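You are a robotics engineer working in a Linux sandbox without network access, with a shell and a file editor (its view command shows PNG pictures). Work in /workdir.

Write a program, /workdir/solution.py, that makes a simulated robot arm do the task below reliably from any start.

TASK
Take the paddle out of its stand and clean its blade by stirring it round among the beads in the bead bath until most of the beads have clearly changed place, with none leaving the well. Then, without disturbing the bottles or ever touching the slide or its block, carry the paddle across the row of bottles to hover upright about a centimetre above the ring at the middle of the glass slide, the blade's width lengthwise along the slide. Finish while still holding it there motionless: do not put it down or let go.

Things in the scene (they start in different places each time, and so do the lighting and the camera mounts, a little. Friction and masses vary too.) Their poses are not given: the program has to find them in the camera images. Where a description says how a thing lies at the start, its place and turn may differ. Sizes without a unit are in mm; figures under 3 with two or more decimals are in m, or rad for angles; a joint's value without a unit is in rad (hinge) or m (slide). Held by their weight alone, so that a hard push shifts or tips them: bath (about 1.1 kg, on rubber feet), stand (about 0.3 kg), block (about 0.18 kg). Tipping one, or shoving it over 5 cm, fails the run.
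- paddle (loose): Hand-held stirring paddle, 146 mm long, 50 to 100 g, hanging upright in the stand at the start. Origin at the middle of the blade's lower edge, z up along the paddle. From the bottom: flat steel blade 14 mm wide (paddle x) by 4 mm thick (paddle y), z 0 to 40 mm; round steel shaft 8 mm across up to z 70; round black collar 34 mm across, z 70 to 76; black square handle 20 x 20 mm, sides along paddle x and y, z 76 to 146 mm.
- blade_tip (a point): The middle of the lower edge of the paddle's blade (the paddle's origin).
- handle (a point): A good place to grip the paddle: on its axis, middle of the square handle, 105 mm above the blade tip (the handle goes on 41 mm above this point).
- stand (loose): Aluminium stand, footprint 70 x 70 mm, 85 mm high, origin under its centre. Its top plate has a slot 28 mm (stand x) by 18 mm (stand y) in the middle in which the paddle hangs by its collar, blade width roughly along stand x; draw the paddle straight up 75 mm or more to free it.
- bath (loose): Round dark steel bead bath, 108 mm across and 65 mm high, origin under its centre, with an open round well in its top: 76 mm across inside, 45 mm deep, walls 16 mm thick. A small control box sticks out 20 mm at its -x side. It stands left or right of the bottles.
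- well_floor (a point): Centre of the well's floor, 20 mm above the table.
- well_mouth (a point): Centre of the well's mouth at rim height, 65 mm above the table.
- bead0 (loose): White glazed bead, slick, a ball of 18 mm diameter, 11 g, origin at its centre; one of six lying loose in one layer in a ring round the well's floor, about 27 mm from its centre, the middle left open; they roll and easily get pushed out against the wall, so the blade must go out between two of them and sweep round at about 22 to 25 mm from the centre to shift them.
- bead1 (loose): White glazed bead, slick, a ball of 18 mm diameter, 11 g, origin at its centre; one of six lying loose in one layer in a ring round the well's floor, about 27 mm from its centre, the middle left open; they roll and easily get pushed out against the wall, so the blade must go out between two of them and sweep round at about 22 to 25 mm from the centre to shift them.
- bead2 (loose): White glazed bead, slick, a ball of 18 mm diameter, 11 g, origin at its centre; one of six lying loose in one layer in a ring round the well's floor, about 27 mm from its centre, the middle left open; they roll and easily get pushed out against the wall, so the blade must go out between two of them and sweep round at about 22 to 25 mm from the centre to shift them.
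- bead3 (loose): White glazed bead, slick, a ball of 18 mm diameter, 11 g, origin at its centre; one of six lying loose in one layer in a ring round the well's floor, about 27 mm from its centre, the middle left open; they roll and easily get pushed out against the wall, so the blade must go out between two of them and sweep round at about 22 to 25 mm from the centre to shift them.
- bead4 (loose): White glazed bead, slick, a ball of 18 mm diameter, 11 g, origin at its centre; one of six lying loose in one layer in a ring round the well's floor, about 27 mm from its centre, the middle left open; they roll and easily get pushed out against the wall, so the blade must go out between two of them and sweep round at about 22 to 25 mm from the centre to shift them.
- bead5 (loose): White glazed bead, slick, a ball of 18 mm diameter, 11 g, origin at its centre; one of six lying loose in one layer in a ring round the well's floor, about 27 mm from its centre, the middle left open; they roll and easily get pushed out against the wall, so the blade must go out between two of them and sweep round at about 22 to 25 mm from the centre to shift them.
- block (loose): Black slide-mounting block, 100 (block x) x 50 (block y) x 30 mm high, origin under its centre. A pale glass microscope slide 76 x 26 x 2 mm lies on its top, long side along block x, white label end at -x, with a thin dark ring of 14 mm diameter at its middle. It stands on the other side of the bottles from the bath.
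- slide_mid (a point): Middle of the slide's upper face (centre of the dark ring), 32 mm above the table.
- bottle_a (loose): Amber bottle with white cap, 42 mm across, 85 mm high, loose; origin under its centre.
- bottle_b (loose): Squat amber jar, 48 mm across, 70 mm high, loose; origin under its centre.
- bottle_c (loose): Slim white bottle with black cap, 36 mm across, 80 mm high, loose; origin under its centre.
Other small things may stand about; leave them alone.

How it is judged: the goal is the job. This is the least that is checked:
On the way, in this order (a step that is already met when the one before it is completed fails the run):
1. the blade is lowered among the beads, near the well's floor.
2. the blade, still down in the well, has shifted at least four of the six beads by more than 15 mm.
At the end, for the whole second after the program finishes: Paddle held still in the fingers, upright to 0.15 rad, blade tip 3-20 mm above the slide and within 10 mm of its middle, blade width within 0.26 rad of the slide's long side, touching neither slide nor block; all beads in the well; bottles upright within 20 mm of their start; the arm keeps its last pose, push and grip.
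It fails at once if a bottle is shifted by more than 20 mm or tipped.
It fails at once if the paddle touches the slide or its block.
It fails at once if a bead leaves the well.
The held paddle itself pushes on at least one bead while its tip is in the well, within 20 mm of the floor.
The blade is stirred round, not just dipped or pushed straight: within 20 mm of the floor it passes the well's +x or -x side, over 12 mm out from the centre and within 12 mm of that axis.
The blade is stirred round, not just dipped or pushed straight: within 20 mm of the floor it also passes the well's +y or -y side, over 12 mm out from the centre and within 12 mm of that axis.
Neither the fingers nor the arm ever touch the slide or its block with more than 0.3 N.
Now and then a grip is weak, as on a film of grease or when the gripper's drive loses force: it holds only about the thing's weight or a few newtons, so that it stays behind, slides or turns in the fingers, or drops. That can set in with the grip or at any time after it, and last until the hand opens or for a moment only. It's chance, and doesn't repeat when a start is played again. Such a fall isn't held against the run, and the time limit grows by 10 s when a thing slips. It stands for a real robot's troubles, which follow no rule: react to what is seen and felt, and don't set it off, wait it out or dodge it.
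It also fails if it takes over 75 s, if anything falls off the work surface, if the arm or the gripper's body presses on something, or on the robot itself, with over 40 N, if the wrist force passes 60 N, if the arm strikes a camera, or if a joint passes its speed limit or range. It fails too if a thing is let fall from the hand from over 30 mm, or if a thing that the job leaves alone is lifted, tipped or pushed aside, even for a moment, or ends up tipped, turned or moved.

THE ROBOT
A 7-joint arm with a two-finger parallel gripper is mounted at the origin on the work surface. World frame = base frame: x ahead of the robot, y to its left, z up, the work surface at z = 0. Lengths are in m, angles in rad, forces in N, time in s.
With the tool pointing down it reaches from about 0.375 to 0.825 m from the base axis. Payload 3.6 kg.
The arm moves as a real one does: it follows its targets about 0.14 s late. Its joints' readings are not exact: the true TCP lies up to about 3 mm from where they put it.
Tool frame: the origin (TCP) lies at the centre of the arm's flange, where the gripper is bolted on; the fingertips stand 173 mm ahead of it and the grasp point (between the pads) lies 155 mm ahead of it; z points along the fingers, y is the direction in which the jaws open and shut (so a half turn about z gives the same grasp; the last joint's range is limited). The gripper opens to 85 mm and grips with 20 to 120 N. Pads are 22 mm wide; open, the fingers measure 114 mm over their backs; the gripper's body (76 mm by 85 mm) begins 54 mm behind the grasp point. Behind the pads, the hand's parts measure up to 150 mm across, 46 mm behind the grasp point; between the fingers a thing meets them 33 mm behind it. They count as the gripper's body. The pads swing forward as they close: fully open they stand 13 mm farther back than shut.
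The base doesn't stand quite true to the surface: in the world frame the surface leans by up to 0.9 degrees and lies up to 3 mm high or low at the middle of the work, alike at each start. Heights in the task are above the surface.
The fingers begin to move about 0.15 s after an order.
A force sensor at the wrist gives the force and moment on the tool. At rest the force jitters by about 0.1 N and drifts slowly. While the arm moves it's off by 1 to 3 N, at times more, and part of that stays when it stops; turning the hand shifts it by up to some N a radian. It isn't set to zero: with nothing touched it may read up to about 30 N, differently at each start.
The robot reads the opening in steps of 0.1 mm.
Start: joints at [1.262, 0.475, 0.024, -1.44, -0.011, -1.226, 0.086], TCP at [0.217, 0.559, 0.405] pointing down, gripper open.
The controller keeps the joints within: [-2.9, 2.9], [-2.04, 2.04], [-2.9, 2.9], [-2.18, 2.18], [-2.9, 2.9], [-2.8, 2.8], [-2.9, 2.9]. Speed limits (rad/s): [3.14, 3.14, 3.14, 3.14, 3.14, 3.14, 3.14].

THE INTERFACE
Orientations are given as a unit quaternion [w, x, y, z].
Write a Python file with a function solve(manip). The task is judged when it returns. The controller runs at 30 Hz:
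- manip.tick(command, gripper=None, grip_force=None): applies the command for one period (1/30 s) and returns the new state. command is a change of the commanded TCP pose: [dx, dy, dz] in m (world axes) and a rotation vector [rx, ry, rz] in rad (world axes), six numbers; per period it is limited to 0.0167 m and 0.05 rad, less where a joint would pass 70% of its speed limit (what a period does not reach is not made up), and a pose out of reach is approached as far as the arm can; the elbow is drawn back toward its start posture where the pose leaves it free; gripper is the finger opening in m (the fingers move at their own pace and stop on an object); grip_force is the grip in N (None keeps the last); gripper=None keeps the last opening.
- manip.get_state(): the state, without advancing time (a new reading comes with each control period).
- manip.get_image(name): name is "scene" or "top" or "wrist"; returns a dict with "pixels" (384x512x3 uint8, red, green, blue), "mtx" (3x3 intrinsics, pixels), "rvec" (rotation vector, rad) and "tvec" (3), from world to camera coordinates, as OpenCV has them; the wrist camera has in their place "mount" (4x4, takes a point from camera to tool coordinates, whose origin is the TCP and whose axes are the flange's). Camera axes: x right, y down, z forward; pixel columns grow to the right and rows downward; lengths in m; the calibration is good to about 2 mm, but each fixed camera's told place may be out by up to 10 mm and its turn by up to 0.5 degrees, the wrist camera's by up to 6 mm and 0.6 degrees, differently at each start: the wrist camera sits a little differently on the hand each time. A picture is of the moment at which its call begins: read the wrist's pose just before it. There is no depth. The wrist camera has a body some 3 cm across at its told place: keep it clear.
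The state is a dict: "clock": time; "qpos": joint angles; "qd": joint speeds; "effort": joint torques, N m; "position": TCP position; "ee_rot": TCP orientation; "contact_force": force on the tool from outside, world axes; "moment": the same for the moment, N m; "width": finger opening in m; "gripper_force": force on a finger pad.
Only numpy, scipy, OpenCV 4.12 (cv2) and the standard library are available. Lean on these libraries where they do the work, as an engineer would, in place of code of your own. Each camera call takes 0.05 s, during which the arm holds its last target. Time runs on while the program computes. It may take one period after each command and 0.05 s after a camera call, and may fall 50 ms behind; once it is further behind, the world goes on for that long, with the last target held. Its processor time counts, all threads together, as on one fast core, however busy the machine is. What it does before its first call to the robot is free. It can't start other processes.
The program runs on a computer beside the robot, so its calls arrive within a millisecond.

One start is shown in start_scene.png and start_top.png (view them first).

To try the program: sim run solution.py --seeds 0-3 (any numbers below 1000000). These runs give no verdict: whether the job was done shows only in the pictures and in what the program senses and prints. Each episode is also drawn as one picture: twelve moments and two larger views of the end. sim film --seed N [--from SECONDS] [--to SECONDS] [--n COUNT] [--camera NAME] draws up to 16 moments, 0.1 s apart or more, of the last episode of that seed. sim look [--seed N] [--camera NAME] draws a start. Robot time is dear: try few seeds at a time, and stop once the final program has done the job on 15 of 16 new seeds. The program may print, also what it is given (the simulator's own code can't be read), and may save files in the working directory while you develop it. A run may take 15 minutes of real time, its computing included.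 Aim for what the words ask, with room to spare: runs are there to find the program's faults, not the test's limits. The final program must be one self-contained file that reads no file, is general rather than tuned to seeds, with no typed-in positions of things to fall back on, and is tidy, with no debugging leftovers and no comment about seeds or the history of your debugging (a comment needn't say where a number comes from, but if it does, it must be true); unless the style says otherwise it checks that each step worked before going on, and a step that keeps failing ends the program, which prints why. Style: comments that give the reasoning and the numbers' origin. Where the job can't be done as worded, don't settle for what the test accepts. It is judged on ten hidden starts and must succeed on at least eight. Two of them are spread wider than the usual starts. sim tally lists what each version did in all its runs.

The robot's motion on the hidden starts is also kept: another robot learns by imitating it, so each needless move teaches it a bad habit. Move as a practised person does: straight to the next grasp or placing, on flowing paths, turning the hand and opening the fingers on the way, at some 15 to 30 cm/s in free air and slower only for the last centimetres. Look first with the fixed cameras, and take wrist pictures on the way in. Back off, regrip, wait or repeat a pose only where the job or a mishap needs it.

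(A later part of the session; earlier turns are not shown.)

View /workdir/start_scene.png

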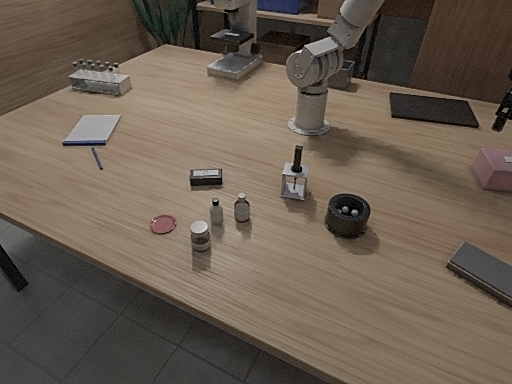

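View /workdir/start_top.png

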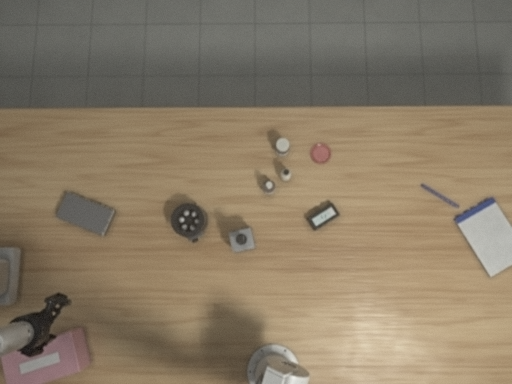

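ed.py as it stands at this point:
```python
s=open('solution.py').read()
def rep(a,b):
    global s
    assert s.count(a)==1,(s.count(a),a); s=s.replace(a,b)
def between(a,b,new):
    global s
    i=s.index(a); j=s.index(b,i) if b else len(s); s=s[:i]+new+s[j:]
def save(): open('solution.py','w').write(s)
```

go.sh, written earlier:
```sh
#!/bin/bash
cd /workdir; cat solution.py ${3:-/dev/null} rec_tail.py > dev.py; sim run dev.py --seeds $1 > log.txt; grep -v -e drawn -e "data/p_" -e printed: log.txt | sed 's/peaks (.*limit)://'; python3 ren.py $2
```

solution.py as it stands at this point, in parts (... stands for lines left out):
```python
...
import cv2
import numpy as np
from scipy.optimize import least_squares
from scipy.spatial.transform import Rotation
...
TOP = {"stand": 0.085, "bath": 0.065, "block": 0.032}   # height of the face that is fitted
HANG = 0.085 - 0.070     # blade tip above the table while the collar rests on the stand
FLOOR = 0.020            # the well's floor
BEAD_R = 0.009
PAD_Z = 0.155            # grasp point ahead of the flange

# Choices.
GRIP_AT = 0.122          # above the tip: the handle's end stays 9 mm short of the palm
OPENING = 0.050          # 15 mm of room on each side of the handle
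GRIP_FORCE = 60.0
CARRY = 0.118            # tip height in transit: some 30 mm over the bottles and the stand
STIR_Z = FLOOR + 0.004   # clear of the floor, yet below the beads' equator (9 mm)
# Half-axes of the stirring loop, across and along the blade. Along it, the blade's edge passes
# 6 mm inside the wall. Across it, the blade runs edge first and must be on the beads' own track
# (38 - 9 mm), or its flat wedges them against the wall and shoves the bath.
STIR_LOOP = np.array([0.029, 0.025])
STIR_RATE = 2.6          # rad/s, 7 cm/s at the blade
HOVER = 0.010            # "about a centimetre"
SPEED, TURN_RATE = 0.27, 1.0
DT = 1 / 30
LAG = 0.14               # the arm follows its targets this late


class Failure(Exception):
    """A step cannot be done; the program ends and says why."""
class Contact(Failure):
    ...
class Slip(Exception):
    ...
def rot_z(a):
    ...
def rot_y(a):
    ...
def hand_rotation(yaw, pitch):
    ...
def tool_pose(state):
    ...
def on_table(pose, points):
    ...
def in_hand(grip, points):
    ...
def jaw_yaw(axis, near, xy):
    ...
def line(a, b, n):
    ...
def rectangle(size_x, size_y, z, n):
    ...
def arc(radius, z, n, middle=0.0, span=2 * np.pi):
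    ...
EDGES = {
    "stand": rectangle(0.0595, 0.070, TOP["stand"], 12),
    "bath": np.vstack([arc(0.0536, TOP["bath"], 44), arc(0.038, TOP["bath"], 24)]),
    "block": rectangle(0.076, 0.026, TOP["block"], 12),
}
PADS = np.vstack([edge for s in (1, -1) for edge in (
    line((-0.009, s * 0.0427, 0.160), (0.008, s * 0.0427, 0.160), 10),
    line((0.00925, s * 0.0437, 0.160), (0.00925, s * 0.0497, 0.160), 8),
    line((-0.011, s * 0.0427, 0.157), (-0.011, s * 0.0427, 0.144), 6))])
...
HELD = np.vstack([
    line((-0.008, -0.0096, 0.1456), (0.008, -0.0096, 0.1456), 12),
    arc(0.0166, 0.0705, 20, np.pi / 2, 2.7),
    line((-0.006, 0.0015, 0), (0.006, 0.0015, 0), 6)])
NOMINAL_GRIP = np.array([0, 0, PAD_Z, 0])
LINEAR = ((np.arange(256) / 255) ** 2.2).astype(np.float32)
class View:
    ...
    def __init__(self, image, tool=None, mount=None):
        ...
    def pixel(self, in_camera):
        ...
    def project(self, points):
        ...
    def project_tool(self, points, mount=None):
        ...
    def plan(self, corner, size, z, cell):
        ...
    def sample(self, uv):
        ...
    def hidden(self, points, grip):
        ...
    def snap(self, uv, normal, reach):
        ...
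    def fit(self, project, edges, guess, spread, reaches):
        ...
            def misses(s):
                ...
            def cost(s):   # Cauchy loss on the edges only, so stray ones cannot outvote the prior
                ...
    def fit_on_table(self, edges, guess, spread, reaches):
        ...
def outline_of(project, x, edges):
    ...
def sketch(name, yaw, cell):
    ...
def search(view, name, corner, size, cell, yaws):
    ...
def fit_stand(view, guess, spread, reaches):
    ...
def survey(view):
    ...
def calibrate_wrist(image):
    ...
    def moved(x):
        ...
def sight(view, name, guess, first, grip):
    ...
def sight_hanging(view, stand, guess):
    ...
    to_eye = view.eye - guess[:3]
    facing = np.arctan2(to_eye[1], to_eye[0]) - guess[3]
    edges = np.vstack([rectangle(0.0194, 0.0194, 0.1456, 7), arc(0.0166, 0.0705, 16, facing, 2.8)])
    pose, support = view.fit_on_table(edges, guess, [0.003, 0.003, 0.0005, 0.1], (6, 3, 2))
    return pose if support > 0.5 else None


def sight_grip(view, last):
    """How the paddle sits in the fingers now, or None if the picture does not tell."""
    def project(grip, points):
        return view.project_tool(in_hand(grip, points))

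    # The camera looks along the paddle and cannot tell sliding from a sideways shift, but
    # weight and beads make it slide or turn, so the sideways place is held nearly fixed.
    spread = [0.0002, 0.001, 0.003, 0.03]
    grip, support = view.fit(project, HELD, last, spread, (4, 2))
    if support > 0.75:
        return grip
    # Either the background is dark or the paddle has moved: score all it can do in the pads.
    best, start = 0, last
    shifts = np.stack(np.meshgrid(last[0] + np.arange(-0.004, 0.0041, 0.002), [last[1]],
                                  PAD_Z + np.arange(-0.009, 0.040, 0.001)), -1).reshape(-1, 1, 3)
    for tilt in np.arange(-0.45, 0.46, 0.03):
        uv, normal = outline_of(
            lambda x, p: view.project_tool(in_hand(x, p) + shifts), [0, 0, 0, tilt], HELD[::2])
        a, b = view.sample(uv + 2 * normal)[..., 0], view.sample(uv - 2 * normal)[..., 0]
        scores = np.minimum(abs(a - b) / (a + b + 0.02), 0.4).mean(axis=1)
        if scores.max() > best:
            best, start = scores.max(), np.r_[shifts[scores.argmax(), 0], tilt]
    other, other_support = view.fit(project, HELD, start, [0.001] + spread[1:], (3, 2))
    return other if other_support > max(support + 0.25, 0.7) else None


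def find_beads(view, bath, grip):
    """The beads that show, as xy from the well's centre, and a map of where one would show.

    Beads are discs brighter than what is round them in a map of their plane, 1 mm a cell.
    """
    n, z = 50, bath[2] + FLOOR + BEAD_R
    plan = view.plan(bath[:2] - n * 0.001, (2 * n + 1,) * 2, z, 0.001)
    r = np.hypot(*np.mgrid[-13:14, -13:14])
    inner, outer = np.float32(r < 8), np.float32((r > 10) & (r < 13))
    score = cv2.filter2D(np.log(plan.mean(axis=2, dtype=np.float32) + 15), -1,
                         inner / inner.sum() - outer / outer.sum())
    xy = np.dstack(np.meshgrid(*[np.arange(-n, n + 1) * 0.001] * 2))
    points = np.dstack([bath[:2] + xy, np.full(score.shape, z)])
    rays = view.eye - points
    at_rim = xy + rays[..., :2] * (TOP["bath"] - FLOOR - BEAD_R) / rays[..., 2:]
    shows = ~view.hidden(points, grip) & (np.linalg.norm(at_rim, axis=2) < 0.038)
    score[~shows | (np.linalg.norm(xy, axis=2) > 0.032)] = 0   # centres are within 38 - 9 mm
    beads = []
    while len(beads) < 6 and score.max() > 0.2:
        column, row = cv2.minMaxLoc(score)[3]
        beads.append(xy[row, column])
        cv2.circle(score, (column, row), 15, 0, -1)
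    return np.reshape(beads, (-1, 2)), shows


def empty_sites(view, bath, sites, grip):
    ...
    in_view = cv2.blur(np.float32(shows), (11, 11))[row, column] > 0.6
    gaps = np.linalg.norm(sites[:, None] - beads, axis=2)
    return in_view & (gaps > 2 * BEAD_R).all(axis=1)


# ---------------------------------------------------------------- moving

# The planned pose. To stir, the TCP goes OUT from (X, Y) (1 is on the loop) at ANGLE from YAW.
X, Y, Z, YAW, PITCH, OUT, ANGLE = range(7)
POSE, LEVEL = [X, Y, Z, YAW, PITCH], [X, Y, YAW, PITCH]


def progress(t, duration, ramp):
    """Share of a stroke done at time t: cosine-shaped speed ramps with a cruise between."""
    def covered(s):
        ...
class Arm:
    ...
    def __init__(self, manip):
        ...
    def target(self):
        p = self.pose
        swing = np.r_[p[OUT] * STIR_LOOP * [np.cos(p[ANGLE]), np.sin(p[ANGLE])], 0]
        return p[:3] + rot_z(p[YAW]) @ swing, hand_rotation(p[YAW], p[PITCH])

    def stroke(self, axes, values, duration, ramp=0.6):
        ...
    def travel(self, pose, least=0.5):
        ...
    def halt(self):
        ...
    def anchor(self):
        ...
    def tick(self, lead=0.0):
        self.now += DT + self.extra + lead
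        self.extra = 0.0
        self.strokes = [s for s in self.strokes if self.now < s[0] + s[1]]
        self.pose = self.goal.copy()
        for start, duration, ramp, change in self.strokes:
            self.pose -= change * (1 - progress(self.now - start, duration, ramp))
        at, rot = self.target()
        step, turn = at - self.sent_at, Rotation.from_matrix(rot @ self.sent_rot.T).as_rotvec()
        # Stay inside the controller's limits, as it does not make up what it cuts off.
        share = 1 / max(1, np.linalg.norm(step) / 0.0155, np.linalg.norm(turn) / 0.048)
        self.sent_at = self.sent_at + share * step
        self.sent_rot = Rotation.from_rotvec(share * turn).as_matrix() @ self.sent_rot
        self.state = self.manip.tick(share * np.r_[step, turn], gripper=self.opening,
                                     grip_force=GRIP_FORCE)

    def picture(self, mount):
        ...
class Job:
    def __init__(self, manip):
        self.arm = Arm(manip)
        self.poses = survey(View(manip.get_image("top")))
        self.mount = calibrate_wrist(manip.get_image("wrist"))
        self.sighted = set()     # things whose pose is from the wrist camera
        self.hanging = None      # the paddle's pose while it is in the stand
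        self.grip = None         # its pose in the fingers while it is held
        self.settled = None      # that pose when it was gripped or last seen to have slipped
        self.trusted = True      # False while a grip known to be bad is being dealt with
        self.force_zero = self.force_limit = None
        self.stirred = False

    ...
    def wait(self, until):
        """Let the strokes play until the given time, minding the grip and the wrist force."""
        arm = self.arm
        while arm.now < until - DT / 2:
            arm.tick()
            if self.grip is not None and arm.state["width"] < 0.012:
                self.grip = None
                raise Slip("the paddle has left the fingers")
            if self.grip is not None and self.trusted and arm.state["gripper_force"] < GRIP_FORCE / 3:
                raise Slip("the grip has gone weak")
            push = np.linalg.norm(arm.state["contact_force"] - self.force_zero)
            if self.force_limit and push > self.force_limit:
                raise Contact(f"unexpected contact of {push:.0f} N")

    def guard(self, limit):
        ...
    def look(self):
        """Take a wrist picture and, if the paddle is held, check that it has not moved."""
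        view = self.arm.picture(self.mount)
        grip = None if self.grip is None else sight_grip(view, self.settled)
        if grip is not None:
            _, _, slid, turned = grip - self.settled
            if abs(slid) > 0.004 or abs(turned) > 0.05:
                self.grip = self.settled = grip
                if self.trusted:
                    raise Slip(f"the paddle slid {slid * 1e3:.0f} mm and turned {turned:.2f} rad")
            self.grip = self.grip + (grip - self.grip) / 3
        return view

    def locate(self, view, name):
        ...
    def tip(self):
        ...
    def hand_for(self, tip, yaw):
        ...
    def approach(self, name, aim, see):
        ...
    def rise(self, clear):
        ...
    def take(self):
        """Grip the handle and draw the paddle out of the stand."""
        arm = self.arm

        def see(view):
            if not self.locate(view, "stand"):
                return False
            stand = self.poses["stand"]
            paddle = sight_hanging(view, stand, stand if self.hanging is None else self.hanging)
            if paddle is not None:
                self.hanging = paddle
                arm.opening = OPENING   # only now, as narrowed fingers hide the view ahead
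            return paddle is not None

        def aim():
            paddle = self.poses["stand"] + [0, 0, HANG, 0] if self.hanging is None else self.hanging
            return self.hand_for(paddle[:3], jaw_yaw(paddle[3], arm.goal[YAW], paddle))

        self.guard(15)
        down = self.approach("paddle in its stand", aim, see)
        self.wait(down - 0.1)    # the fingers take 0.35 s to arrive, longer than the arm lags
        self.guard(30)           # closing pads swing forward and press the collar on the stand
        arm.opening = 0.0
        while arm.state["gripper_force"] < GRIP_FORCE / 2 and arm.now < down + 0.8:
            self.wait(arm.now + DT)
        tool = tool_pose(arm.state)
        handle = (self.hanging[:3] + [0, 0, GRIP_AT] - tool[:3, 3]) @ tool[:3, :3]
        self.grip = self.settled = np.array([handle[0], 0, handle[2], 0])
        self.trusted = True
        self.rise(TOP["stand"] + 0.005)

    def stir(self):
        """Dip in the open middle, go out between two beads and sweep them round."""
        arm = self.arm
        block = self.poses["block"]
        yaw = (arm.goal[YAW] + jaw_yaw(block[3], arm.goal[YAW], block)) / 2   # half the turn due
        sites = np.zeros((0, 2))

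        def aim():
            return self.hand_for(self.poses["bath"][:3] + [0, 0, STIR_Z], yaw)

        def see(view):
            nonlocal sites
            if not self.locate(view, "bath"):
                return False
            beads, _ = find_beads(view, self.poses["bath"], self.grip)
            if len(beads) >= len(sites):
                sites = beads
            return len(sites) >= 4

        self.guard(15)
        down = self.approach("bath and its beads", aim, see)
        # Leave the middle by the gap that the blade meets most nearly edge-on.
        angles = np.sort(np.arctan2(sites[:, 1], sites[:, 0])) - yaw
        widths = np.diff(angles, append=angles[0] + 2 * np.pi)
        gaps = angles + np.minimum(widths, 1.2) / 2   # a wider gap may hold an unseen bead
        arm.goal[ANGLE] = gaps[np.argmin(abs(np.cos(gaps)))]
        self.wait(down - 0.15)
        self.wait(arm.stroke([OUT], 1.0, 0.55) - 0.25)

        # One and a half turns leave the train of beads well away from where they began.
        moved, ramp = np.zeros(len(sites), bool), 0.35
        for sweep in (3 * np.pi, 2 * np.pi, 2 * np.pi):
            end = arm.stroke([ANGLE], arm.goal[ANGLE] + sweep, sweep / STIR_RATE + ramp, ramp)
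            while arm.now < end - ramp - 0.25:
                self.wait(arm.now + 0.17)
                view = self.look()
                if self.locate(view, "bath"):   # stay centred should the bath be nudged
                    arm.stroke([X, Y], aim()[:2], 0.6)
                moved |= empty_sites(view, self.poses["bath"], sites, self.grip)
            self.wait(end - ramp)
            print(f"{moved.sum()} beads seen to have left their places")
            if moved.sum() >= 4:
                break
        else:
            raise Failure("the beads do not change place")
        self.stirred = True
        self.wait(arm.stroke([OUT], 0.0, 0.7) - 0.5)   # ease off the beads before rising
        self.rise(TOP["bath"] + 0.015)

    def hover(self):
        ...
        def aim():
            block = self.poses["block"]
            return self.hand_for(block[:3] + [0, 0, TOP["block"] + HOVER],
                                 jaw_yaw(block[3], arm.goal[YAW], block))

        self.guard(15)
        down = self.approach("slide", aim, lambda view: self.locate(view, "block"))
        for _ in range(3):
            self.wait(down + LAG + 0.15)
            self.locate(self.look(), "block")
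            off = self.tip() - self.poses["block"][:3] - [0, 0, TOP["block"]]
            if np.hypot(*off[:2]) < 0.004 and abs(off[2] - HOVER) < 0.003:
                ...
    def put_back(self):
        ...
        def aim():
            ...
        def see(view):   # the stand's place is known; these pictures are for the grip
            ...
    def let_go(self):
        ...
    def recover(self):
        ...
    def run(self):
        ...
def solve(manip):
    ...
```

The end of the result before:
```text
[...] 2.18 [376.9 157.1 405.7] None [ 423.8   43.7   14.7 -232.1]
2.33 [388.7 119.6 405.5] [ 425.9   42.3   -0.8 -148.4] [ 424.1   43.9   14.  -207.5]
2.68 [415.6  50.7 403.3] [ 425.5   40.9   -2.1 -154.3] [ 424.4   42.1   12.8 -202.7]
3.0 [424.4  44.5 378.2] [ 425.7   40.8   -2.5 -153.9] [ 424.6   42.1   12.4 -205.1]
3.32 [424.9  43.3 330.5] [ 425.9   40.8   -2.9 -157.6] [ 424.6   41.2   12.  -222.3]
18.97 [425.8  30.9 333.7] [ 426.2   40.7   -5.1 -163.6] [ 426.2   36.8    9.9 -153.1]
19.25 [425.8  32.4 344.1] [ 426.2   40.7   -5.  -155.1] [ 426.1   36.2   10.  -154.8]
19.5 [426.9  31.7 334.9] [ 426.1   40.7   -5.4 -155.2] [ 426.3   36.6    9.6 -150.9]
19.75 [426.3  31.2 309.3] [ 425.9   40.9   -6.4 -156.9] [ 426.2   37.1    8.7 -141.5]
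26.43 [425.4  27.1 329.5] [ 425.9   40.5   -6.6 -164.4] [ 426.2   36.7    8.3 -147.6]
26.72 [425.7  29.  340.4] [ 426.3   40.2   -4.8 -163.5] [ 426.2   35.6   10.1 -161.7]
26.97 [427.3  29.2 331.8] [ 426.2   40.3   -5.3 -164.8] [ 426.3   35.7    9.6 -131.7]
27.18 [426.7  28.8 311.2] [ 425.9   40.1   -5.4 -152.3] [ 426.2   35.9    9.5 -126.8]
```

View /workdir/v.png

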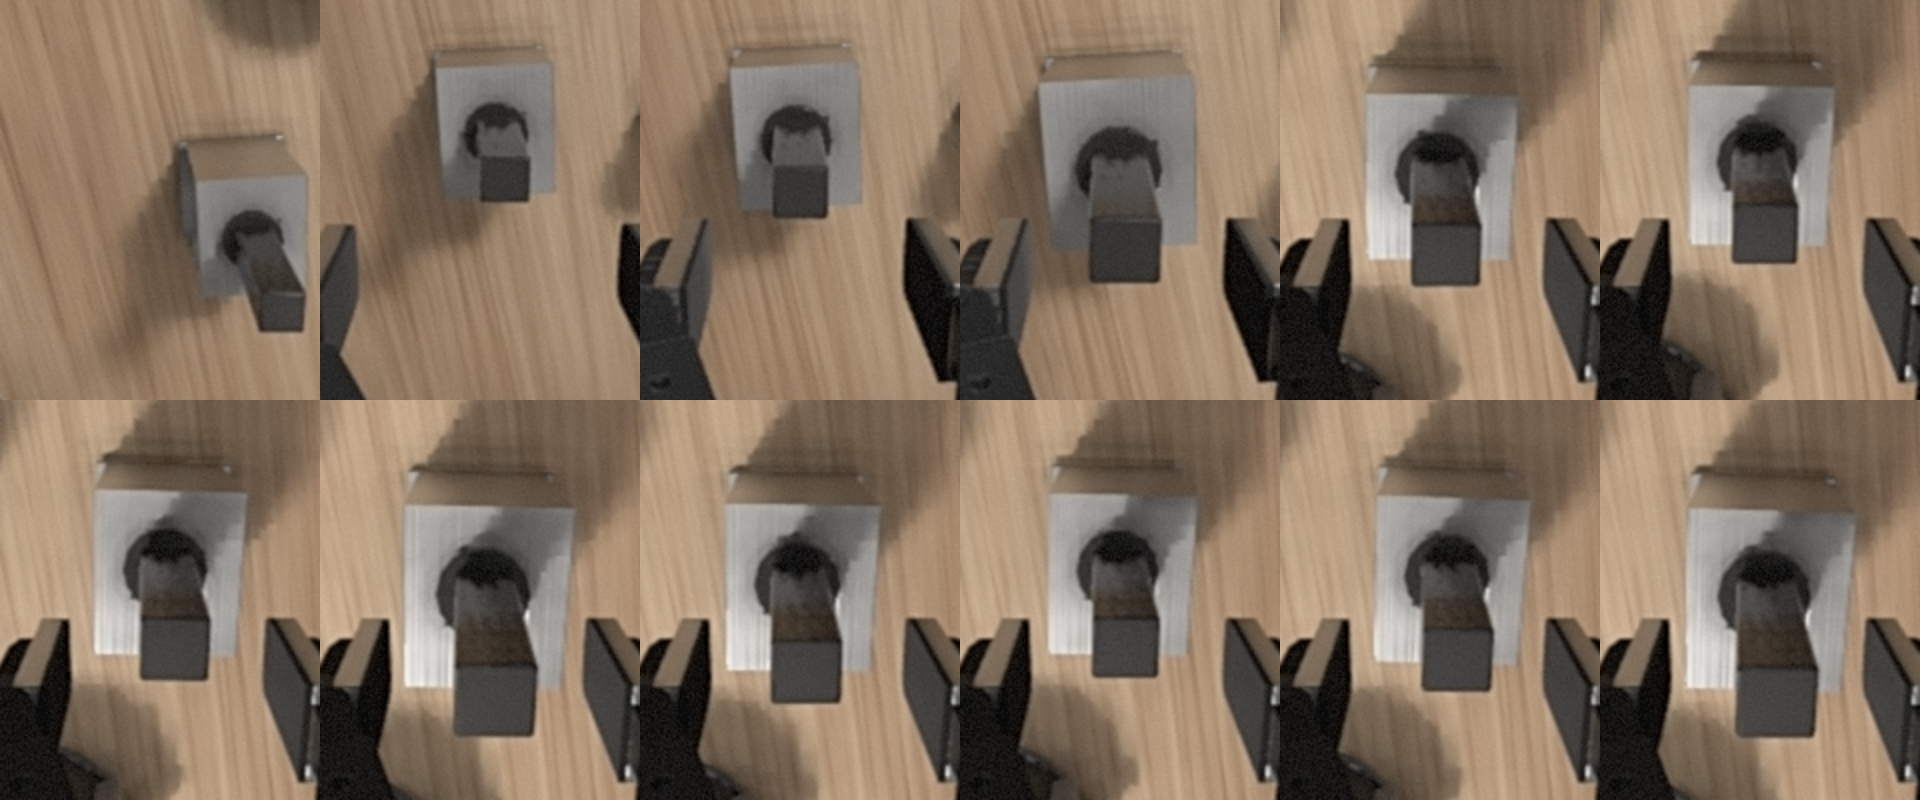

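```bash
cd /workdir; cat > t12.py <<'E'
from solution import *
import pickle,sys
np.set_printoptions(precision=1,suppress=True,linewidth=200)
r=pickle.load(open(f'data/{sys.argv[1]}.pkl','rb')); L=r['log']; s0=r['pics'][0][0]; p=s0['position'].copy(); h=tool_pose(s0)[:2,0]; R=hand_rotation(np.arctan2(h[1],h[0]),0)
for i,(s,c,g) in enumerate(L):
    p=p+c[:3]; R=Rotation.from_rotvec(c[3:]).as_matrix()@R
    if i%15==0 or np.linalg.norm(c[:3])>.0145: print('%.2f'%s['clock'],(s['position']-p)*1e3,Rotation.from_matrix(tool_pose(s)[:3,:3]@R.T).as_rotvec()*1e3,'step %.1f %.0f'%(np.linalg.norm(c[:3])*1e3,np.linalg.norm(c[3:])*1e3),s['qpos'],s['qd'])
E
python3 t12.py b_3
```

```text
0.18 [-0.  0.  0.] [-0.7  4.8 -0. ] step 0.0 0 [ 1.3  0.5  0.  -1.4 -0.  -1.2  0.1] [ 0. -0.  0. -0. -0. -0.  0.]
0.68 [-14.8  29.9   1.7] [-0.1 -0.7  0.2] step 8.6 3 [ 1.2  0.4  0.  -1.5 -0.  -1.2  0. ] [-0.2 -0.3 -0.1 -0.4  0.   0.1 -0.3]
1.18 [-14.7  35.2   2.4] [ 0.4 -1.6 -5.6] step 9.0 3 [ 1.1  0.3 -0.1 -1.7  0.  -1.1 -0.2] [-0.3 -0.3 -0.2 -0.4  0.   0.1 -0.5]
1.68 [-12.6  33.4   2.5] [  0.5  -1.9 -11.5] step 9.0 3 [ 0.9  0.2 -0.1 -1.9  0.  -1.1 -0.5] [-0.4 -0.1 -0.2 -0.2  0.   0.  -0.7]
2.18 [-15.2  38.4   2.7] [  0.9  -2.4 -13.2] step 14.4 5 [ 0.7  0.2 -0.2 -1.9  0.  -1.1 -0.9] [-0.5 -0.  -0.2  0.   0.   0.  -0.8]
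2.83 [-2.6  1.4 15.7] [ 1.3 -2.6  3.9] step 4.0 1 [ 0.5  0.2 -0.3 -1.9  0.1 -1.1 -1.2] [-0.1  0.1  0.  -0.   0.   0.2 -0.1]
3.43 [ 0.3  0.9 16.2] [ 0.5 -2.4  2.5] step 2.8 1 [ 0.4  0.3 -0.3 -2.   0.1 -0.9 -1.3] [-0.1  0.2  0.  -0.1  0.1  0.3 -0.1]
3.93 [-0.1  0.8  2. ] [ 0.1 -0.6  1.3] step 0.0 0 [ 0.4  0.4 -0.3 -2.   0.1 -0.8 -1.3] [-0.  0.  0. -0.  0.  0.  0.]
4.48 [ -1.3   0.9 -23.2] [-0.4  8.  -0.3] step 11.3 0 [ 0.4  0.3 -0.3 -2.   0.1 -0.9 -1.2] [ 0.  -0.2 -0.   0.2 -0.1 -0.3  0.1]
5.03 [-5.  -8.3 -2.3] [-0.4  2.9 40.7] step 3.4 17 [ 0.4  0.2 -0.3 -1.9  0.1 -1.1 -1.2] [ 0.   0.   0.   0.1 -0.  -0.1  0.4]
5.58 [-15.9 -27.2   2.8] [ -1.3   1.4 144. ] step 9.7 48 [ 0.5  0.3 -0.2 -1.7  0.1 -1.1 -0.6] [ 0.2  0.3  0.   0.4  0.1 -0.1  1.2]
6.18 [-6.  -3.5 17.3] [-0.7 -1.1 35. ] step 4.4 3 [ 0.6  0.5 -0.2 -1.5  0.1 -1.1 -0.1] [0.1 0.2 0.1 0.  0.  0.1 0.4]
6.78 [ 0.2 -0.1  9.4] [ 0.5 -0.5 -2.3] step 1.1 0 [ 0.6  0.5 -0.2 -1.6  0.1 -1.  -0. ] [-0.1  0.1  0.1 -0.1 -0.   0.2 -0. ]
7.28 [-3.   9.2 -0.5] [-2.1  3.6  3.1] step 1.3 0 [ 0.6  0.5 -0.2 -1.6  0.1 -1.  -0.1] [-0.2 -0.   0.  -0.  -0.   0.  -0.1]
7.93 [-0.7 -9.   2. ] [ 1.2 -3.3 -0.2] step 2.2 0 [ 0.5  0.6 -0.1 -1.6  0.1 -1.  -0. ] [ 0.   0.1  0.1  0.1 -0.  -0.1  0.1]
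8.58 [9.2 2.4 0.8] [-0.8  1.   2.3] step 2.5 0 [ 0.6  0.6 -0.1 -1.6  0.1 -1.   0. ] [ 0.1 -0.1 -0.  -0.2 -0.   0.1  0.1]
9.23 [-0.2 10.3  1.8] [ 0.3 -0.   2.8] step 2.2 0 [ 0.6  0.5 -0.1 -1.7  0.1 -0.9  0. ] [-0.1 -0.1 -0.  -0.1 -0.   0.1 -0.1]
9.88 [-9.6 -2.2  2.5] [ 0.2 -0.3 -3. ] step 2.5 0 [ 0.5  0.5 -0.1 -1.7  0.1 -0.9 -0. ] [-0.1  0.1  0.1  0.2 -0.  -0.1 -0. ]
10.53 [-0.5 -9.2  0.8] [-1.7  4.6 -1.2] step 2.2 0 [ 0.5  0.6 -0.1 -1.6  0.  -1.   0. ] [ 0.1  0.   0.   0.1 -0.  -0.   0.1]
11.13 [6.  6.5 1.1] [ 0.8 -1.5  3.3] step 1.9 0 [ 0.5  0.6 -0.1 -1.6  0.  -1.   0.1] [ 0.1 -0.1 -0.  -0.2 -0.   0.1  0. ]
11.68 [  0.1  -2.5 -24.3] [-2.   3.  -6.4] step 6.2 0 [ 0.5  0.5 -0.1 -1.6  0.  -1.1  0. ] [ 0.  -0.2 -0.   0.2 -0.  -0.4  0. ]
12.18 [ 5.6 36.5  2.2] [-0.4 -2.1 60.3] step 13.9 23 [ 0.5  0.4 -0.1 -1.6  0.  -1.2  0. ] [-0.2 -0.2 -0.2 -0.2  0.1  0.1 -0. ]
12.73 [ 6.9 39.9  2.1] [-0.4 -1.2 65.9] step 14.4 23 [ 0.3  0.3 -0.2 -1.7  0.1 -1.1 -0. ] [-0.4 -0.1 -0.2 -0.1  0.1  0.  -0.1]
13.28 [ 4.8 41.7  2.9] [ 0.2 -2.9 70.8] step 14.4 23 [ 0.1  0.3 -0.3 -1.7  0.1 -1.1 -0.1] [-0.5  0.  -0.1  0.   0.1 -0.  -0.2]
13.88 [ 1.4 32.3  3.1] [-1.  -3.3 49.5] step 8.5 12 [-0.2  0.4 -0.3 -1.6  0.1 -1.1 -0.2] [-0.5  0.2 -0.1  0.2  0.  -0.1 -0.1]
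14.48 [-0.1  0.8 20.1] [-2.2 -3.1 -0.9] step 4.4 0 [-0.4  0.5 -0.3 -1.6  0.1 -1.1 -0.2] [-0.1  0.1  0.1 -0.1  0.   0.2 -0. ]
15.08 [ -1.3   1.8 -15.6] [6.7 9.  0.3] step 7.2 0 [-0.4  0.5 -0.2 -1.6  0.1 -1.1 -0.2] [-0.  -0.1  0.   0.1 -0.1 -0.2  0. ]
15.63 [ -0.4 -13.1   0.6] [-1.5 -1.3 37.2] step 4.6 15 [-0.4  0.4 -0.2 -1.6  0.1 -1.2 -0.2] [ 0.1 -0.1  0.  -0.  -0.  -0.   0.3]
16.18 [  3.2 -34.1   3.6] [ -0.7  -3.2 120.4] step 9.0 30 [-0.2  0.3 -0.2 -1.7  0.1 -1.1  0.4] [ 0.6 -0.2 -0.1 -0.3 -0.   0.1  1.4]
16.78 [  2.2 -34.8   3.9] [  1.1  -0.5 131.8] step 9.0 30 [ 0.2  0.2 -0.2 -1.8  0.1 -1.1  1.2] [ 0.5 -0.1  0.1 -0.1  0.   0.   1.2]
17.33 [ 0.8 -7.4 23.3] [ 1.1 -9.8 39.9] step 4.9 0 [ 0.4  0.2 -0.2 -1.9  0.1 -1.   1.8] [ 0.1  0.1  0.  -0.2  0.   0.3  0.2]
17.93 [ 0.4 -3.5  9.4] [ 0.4 -3.4 23.9] step 0.7 0 [ 0.3  0.3 -0.2 -2.   0.1 -0.8  1.8] [-0.   0.1  0.  -0.1  0.   0.2 -0. ]
18.43 [ 0.1 -5.2  1.9] [ 0.2 -0.8 20.9] step 0.0 0 [ 0.3  0.3 -0.2 -2.   0.1 -0.8  1.8] [-0.  0.  0. -0. -0. -0.  0.]
18.93 [ -0.1  -8.4 -12.8] [ 0.4  3.4 13.1] step 1.7 0 [ 0.3  0.3 -0.2 -2.   0.1 -0.9  1.8] [ 0.  -0.2 -0.   0.1 -0.1 -0.3  0. ]
19.58 [ 0.5 -4.6 15.4] [-0.2 -3.2 23.1] step 5.8 0 [ 0.3  0.3 -0.2 -2.   0.1 -0.9  1.8] [-0.   0.1  0.  -0.1  0.   0.2 -0. ]
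20.13 [ 0.1 -5.7  2.7] [-0.  -0.  16.6] step 0.0 0 [ 0.3  0.3 -0.2 -2.   0.1 -0.8  1.8] [-0.  0.  0. -0.  0.  0. -0.]
20.63 [ -1.9  -5.6 -14.5] [-0.2 10.1 19.1] step 4.8 0 [ 0.3  0.3 -0.2 -2.   0.1 -0.8  1.8] [ 0.  -0.1 -0.   0.1 -0.  -0.3  0. ]
21.23 [-0.8  4.6 -8.5] [0.6 3.2 2.7] step 3.1 10 [ 0.3  0.2 -0.2 -1.9  0.  -1.   1.8] [ 0.  -0.1 -0.   0.1 -0.  -0.2 -0.2]
21.78 [-1.2 35.9  2.4] [ -0.5  -2.  -93.1] step 9.0 30 [ 0.1  0.2 -0.2 -1.9  0.  -1.1  1.3] [-0.5  0.1 -0.   0.1  0.  -0.  -1.5]
22.33 [-1.9 42.   2.7] [  -0.5    2.6 -121.2] step 14.4 47 [-0.2  0.3 -0.2 -1.8  0.1 -1.1  0.5] [-0.6  0.2  0.1  0.3  0.  -0.1 -1.4]
22.93 [-2.5  0.6  4.1] [ 1.  1. -3.] step 0.8 3 [-0.5  0.4 -0.1 -1.6  0.  -1.1 -0.1] [-0.1  0.1  0.1  0.  -0.   0.  -0.2]
23.48 [  4.5 -33.8  -2.1] [  0.    3.5 129.1] step 9.0 30 [-0.4  0.4 -0.1 -1.7  0.  -1.1  0.2] [ 0.5 -0.2 -0.1 -0.3  0.   0.2  1.2]
24.03 [  3.9 -35.3   1.5] [  1.6   2.9 135.5] step 9.0 30 [-0.1  0.2 -0.1 -1.8  0.  -1.1  1. ] [ 0.4 -0.1  0.  -0.2 -0.   0.1  1.4]
24.63 [  2.1 -18.2  12.3] [ 1.4 -3.6 80.9] step 6.6 13 [ 0.2  0.2 -0.1 -1.9  0.  -1.   1.8] [ 0.3  0.   0.1 -0.1  0.   0.1  0.7]
25.23 [ 1.2 -4.2 16.1] [-0.6 -3.7 33.4] step 2.6 0 [ 0.3  0.3 -0.1 -2.   0.  -0.9  1.8] [-0.   0.1  0.  -0.1  0.   0.3 -0. ]
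25.73 [ 0.4 -6.4  2. ] [ 0.4 -0.9 28.6] step 0.0 0 [ 0.3  0.3 -0.1 -2.   0.  -0.8  1.8] [ 0.  0. -0. -0.  0.  0. -0.]
26.23 [ -1.6  -8.9 -19.2] [-0.3 12.1 21.9] step 5.2 0 [ 0.3  0.3 -0.1 -2.   0.  -0.8  1.8] [-0.  -0.2 -0.   0.2 -0.  -0.3  0. ]
26.83 [ 0.4 -7.  11.4] [ 0.8 -3.4 22.3] step 2.6 1 [ 0.3  0.2 -0.1 -2.   0.  -0.9  1.8] [-0.   0.   0.   0.  -0.   0.1 -0. ]
27.43 [ 0.3 -7.6  5.8] [-0.3  0.1 18.9] step 0.4 2 [ 0.3  0.3 -0.1 -2.   0.  -0.8  1.8] [-0.   0.1  0.  -0.   0.   0.1 -0.1]
27.93 [ 0.3 -7.3  0. ] [ 0.1 -0.3 27.7] step 1.1 0 [ 0.3  0.3 -0.1 -2.   0.  -0.8  1.8] [ 0. -0. -0.  0. -0. -0. -0.]
28.58 [ -0.4 -10.8   8. ] [29.8 -6.4 38.4] step 2.0 5 [ 0.3  0.3 -0.1 -2.  -0.  -0.9  1.9] [ 0.2  0.1 -0.1  0.  -0.2  0.   0.4]
```

```bash
cd /workdir; python3 - <<'E'
from ed import *
between("# Half-axes of the stirring","STIR_RATE",'''# The stirring loop is an ellipse. Where the blade points at the wall it is 25 mm out, as the task
# advises. Where the blade comes round to lie along the wall it must be on the beads' own track
# (38 - 9 mm), or its flat wedges them against the wall and shoves the bath; the wedge starts
# early, so the long axis is skewed ahead of that place. The blade's corner keeps 3 mm of room.
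STIR_LOOP, STIR_SKEW = np.array([0.029, 0.0245]), -0.4
''')
rep("return p[:3] + rot_z(p[YAW]) @ swing,","return p[:3] + rot_z(p[YAW] + STIR_SKEW) @ swing,")
rep("(1 is on the loop) at ANGLE from YAW.","(1 is on the loop) at ANGLE.")
rep("arm.goal[ANGLE] = gaps[np.argmin(abs(np.cos(gaps)))]","arm.goal[ANGLE] = gaps[np.argmin(abs(np.cos(gaps)))] - STIR_SKEW")
rep("SPEED, TURN_RATE = 0.27, 1.0","SPEED, TURN_RATE = 0.27, 0.9")
rep("HOVER = 0.010 ","HOVER = 0.011 ")
rep("FLOOR + 0.004 ","FLOOR + 0.005 ")
between("        # Stay inside the controller's","        self.sent_at = self.sent_at +",'''        # Stay inside the controller's limits, as it does not make up what it cuts off. The last
        # joint (0.073 rad a period) must do the turn and also undo the base's swing.
        swing = (at[0] * step[1] - at[1] * step[0]) / (at[:2] @ at[:2])
        share = 1 / max(1, np.linalg.norm(step) / 0.0155, np.linalg.norm(turn) / 0.048,
                        abs(turn[2] - swing) / 0.06)
''')
between("def sight_grip","def find_beads",'''def fit_grip(view, guess, spread, reaches):
    return view.fit(lambda grip, p: view.project_tool(in_hand(grip, p)), HELD, guess, spread, reaches)


def sight_grip(view, last):
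    """How the paddle sits in the fingers now, or None if the picture does not tell.

    The camera looks along the paddle and can hardly tell sliding from a sideways shift; but
    weight and beads make it slide or turn, so its sideways place is taken as fixed.
    """
    spread = [1e-6, 0.001, 0.003, 0.03]
    grip, support = fit_grip(view, last, spread, (4, 2))
    if support > 0.75:
        return grip
    # Either the background is dark or the paddle has moved: score every slide and turn.
    best, start = 0, last
    places = np.array([[[last[0], last[1], z]] for z in PAD_Z + np.arange(-0.009, 0.040, 0.0008)])
    for tilt in np.arange(-0.5, 0.51, 0.02):
        uv, normal = outline_of(
            lambda x, p: view.project_tool(in_hand(x, p) + places), [0, 0, 0, tilt], HELD[::2])
        a, b = view.sample(uv + 2 * normal)[..., 0], view.sample(uv - 2 * normal)[..., 0]
        scores = np.minimum(abs(a - b) / (a + b + 0.02), 0.4).mean(axis=1)
        if scores.max() > best:
            best, start = scores.max(), np.r_[places[scores.argmax(), 0], tilt]
    other, other_support = fit_grip(view, start, spread, (3, 2))
    return other if other_support > max(support + 0.2, 0.65) else None


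''')
rep("        self.settled = None      # that pose when it was gripped or last seen to have slipped\n","        self.slips = 0           # how often it has been seen to move in this grip\n        self.firm_at = 0.0       # when the pads last pressed with full force\n")
between("            if self.grip is not None and self.trusted and","            push =",'''            if arm.state["gripper_force"] > GRIP_FORCE / 2 or self.grip is None:
                self.firm_at = arm.now
            elif self.trusted and arm.now > self.firm_at + 0.4:
                raise Slip("the gripper has lost its force")
''')
between('        """Take a wrist picture and, if',"        return view",'''        """Take a wrist picture and, if the paddle is held, follow how it sits in the fingers.

        After a small slip the hand simply aims anew. A fresh grip is called for when the paddle
        keeps moving, leans far, or has slid so far that a third of the pads grip nothing.
        """
        view = self.arm.picture(self.mount)
        grip = None if self.grip is None else sight_grip(view, self.grip)
        if grip is not None:
            _, _, slid, turned = grip - self.grip
            if abs(slid) < 0.002 and abs(turned) < 0.04:   # noise: average it
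                self.grip = self.grip + (grip - self.grip) / 3
            else:
                self.grip, self.slips = grip, self.slips + 1
                print(f"the paddle slid {slid * 1e3:.0f} mm and turned {turned:.2f} rad in the fingers")
            if self.trusted and (self.slips > 2 or abs(grip[3]) > 0.2 or grip[2] > PAD_Z + 0.018):
                raise Slip("the grip does not hold")
''')
between("        while arm.state[\"gripper_force\"] < GRIP_FORCE / 2 and","    def stir",'''        while arm.state["width"] > 0.030 and arm.now < down + 0.8:
            self.wait(arm.now + DT)
        arm.anchor()             # the last moment at rest and free of contact
        while arm.state["gripper_force"] < GRIP_FORCE / 2 and arm.now < down + 0.8:
            self.wait(arm.now + DT)
        # The paddle still hangs upright, so this picture can refine all four numbers of the grip.
        view = arm.picture(self.mount)
        x, _, z = (self.hanging[:3] + [0, 0, GRIP_AT] - view.tool[:3, 3]) @ view.tool[:3, :3]
        grip, support = fit_grip(view, [x, 0, z, 0], [0.001, 0.001, 0.001, 0.007], (5, 3, 2))
        self.grip = grip if support > 0.6 else np.array([x, 0, z, 0])
        print('grip', x, z, grip, support)
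        self.trusted, self.slips = True, 0
        self.rise(TOP["stand"] + 0.005)

''')
rep("""                if self.locate(view, "bath"):   # stay centred should the bath be nudged
                    arm.stroke([X, Y], aim()[:2], 0.6)
""","""                self.locate(view, "bath")
                if abs(aim() - arm.goal[POSE]).max() > 0.002:   # a nudged bath or a slip
                    arm.stroke(POSE, aim(), 0.4)
""")
rep("abs(off[2] - HOVER) < 0.003:","abs(off[2] - HOVER) < 0.003 and firm:")
rep("""            if np.hypot(*off[:2]) < 0.004""","""            firm = arm.state["gripper_force"] > GRIP_FORCE / 2
            if np.hypot(*off[:2]) < 0.004""")
save()
E
cat > touch.py <<'E'


_solve0 = solve
def solve(manip):
    _solve0(manip)
    for i in range(12): s = manip.tick([0]*6)
    z0, f0 = s['position'][2], s['contact_force'][2]
    for i in range(130):
        s = manip.tick([0, 0, -.0002, 0, 0, 0])
        if s['contact_force'][2] - f0 > 1.5: print('DEV true gap %.1f' % ((z0 - s['position'][2]) * 1e3)); break
E
./go.sh 8-15 c touch.py; python3 t9.py c_8 c_9 c_10 c_11 c_12 c_13 c_14 c_15
```

```text
seed 8: ran (19.53 s)
   {'wrist_N': 13.43, 'joint_speed': 0.28}
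    grip -0.0008400269346424419 0.15648277263412197 [-0.00134238  0.00017588  0.15661959 -0.00407606] 0.7105263157894737
    2 beads seen to have left their places
    3 beads seen to have left their places
    3 beads seen to have left their places
    stopped: the beads do not change place
    DEV true gap 3.5
seed 9: ran (18.97 s, 0.06 s of it while the program computed)
   {'wrist_N': 10.85, 'joint_speed': 0.27}
    grip -0.0007631044233883464 0.15665438731339926 [-0.00117507  0.0005338   0.15497211  0.0080026 ] 0.7368421052631579
    4 beads seen to have left their places
    holding the blade 9.8 mm above the slide, 0.3 mm from the ring's centre
    DEV true gap 10.6
seed 10: ran (22.36 s, 0.06 s of it while the program computed)
   {'wrist_N': 10.06, 'joint_speed': 0.3}
    grip -0.0008410739313661068 0.15654819923977545 [-1.01307839e-03  4.89030607e-05  1.55956766e-01  2.58536163e-03] 0.7894736842105263
    the paddle slid 4 mm and turned 0.01 rad in the fingers
    3 beads seen to have left their places
    4 beads seen to have left their places
    holding the blade 10.8 mm above the slide, 0.7 mm from the ring's centre
    DEV true gap 11.4
seed 11: ran (20.63 s, 0.07 s of it while the program computed)
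   {'wrist_N': 9.76, 'joint_speed': 0.39}
    grip -0.0009623691895770279 0.15685226521382242 [-0.00125558  0.00015981  0.15576092  0.00455037] 0.8421052631578947
    5 beads seen to have left their places
    holding the blade 10.2 mm above the slide, 2.1 mm from the ring's centre
    DEV true gap 11.1
seed 12: ran (21.57 s, 0.1 s of it while the program computed)
   {'wrist_N': 5.74, 'joint_speed': 0.4}
    grip -0.0009765112809533209 0.15681278575597277 [-0.00152013 -0.0007272   0.15730061 -0.00644902] 0.7894736842105263
    5 beads seen to have left their places
    holding the blade 11.0 mm above the slide, 0.3 mm from the ring's centre
    DEV true gap 10.9
seed 13: ran (18.64 s, 0.07 s of it while the program computed)
   {'wrist_N': 13.4, 'joint_speed': 0.4}
    grip -0.0007224596467308056 0.1565375280205429 [-0.00050934  0.0001723   0.1558515   0.00454552] 0.7631578947368421
    4 beads seen to have left their places
    holding the blade 9.1 mm above the slide, 0.4 mm from the ring's centre
    DEV true gap 10.5
seed 14: ran (19.92 s, 0.06 s of it while the program computed)
   {'wrist_N': 5.43, 'joint_speed': 0.25}
    grip 0.000912930931826997 0.15458415448608046 [ 0.00121489  0.00017726  0.15611685 -0.0088097 ] 0.7894736842105263
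    5 beads seen to have left their places
    holding the blade 12.8 mm above the slide, 0.2 mm from the ring's centre
    DEV true gap 13.0
seed 15: ran (13.18 s, 0.07 s of it while the program computed)
   {'wrist_N': 9.44, 'joint_speed': 0.39}
    grip -0.0010144042401613517 0.156898018713641 [-0.00215324  0.00042371  0.1563907  -0.0021507 ] 0.6578947368421053
    stopped: the wrist camera cannot make out the bath and its beads
8 run
c_8 bath z [-3.  -3.9 -4.7 -5.1 -5.2] moved [-0.3  0.2] floor gap [3.9 4.2 4.6 5.8 5.1 4.6 4.5 4.6 5.7 5.1 4.6 4.5 4.6 5.6 5.1 4.5 4.5]
  8.40 ang 248 r 25.3 [ 1.7 -1.9 -0.1]
c_9 bath z [-3.8 -4.7 -3.7 -3.7 -3.8] moved [-0.1 -0.1] floor gap [0.3 1.7 2.  4.2 3.1 2.2 2.3 2.2 2.2 4.  2.7 9.8]
c_10 bath z [-1.4 -1.7 -1.9 -2.1 -3.6] moved [0.4 0.6] floor gap [10.3 10.8 10.8 12.   9.1  8.1  8.   8.2  8.2  9.7  8.6  8.1  8. ]
c_11 bath z [-2.7 -3.4 -4.8 -5.9 -4.7] moved [-0.  1.] floor gap [ 3.2  4.2  3.2  2.9  2.8  1.   3.7  3.   2.9  2.8 12.2]
c_12 bath z [-3.1 -3.4 -3.7 -3.8 -5. ] moved [-0.5 -0.1] floor gap [ 3.9  5.2  5.7  5.7  7.2  6.3  5.8  5.9  5.8  5.8  7.  13.5]
  8.08 ang 85 r 28.5 [ 3.4 -0.9 -0.3]
c_13 bath z [-2.1 -2.9 -3.6 -4.2 -4.1] moved [-0.6 -0.1] floor gap [ 3.7  2.6  3.4  4.2  4.4  4.5  5.9  4.8  4.1  4.5  4.5  4.5 13. ]
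c_14 bath z [-3.3 -4.2 -4.8 -4.6 -4.7] moved [-0.1  0.1] floor gap [ 4.6  6.3  4.9  6.   6.2  6.2  6.2  7.3  7.  15.5]
  12.26 ang 82 r 20.3 [ 2.5  2.  -0.4]
Traceback (most recent call last):
  File "/workdir/t9.py", line 11, in <module>
    B=np.array(B); b0=B[B[:,0]<.33][0,1:]; print(f,'bath z',B[:5,3]*1e3,'moved',(B[-3:,1:3].mean(0)-b0[:2])*1e3,'floor gap',((B[B[:,0]<.31,0]-.279-np.median(B[B[:,0]<.31,3])-.02)*1e3))
                        ~^^^^^
IndexError: too many indices for array: array is 1-dimensional, but 2 were indexed
```

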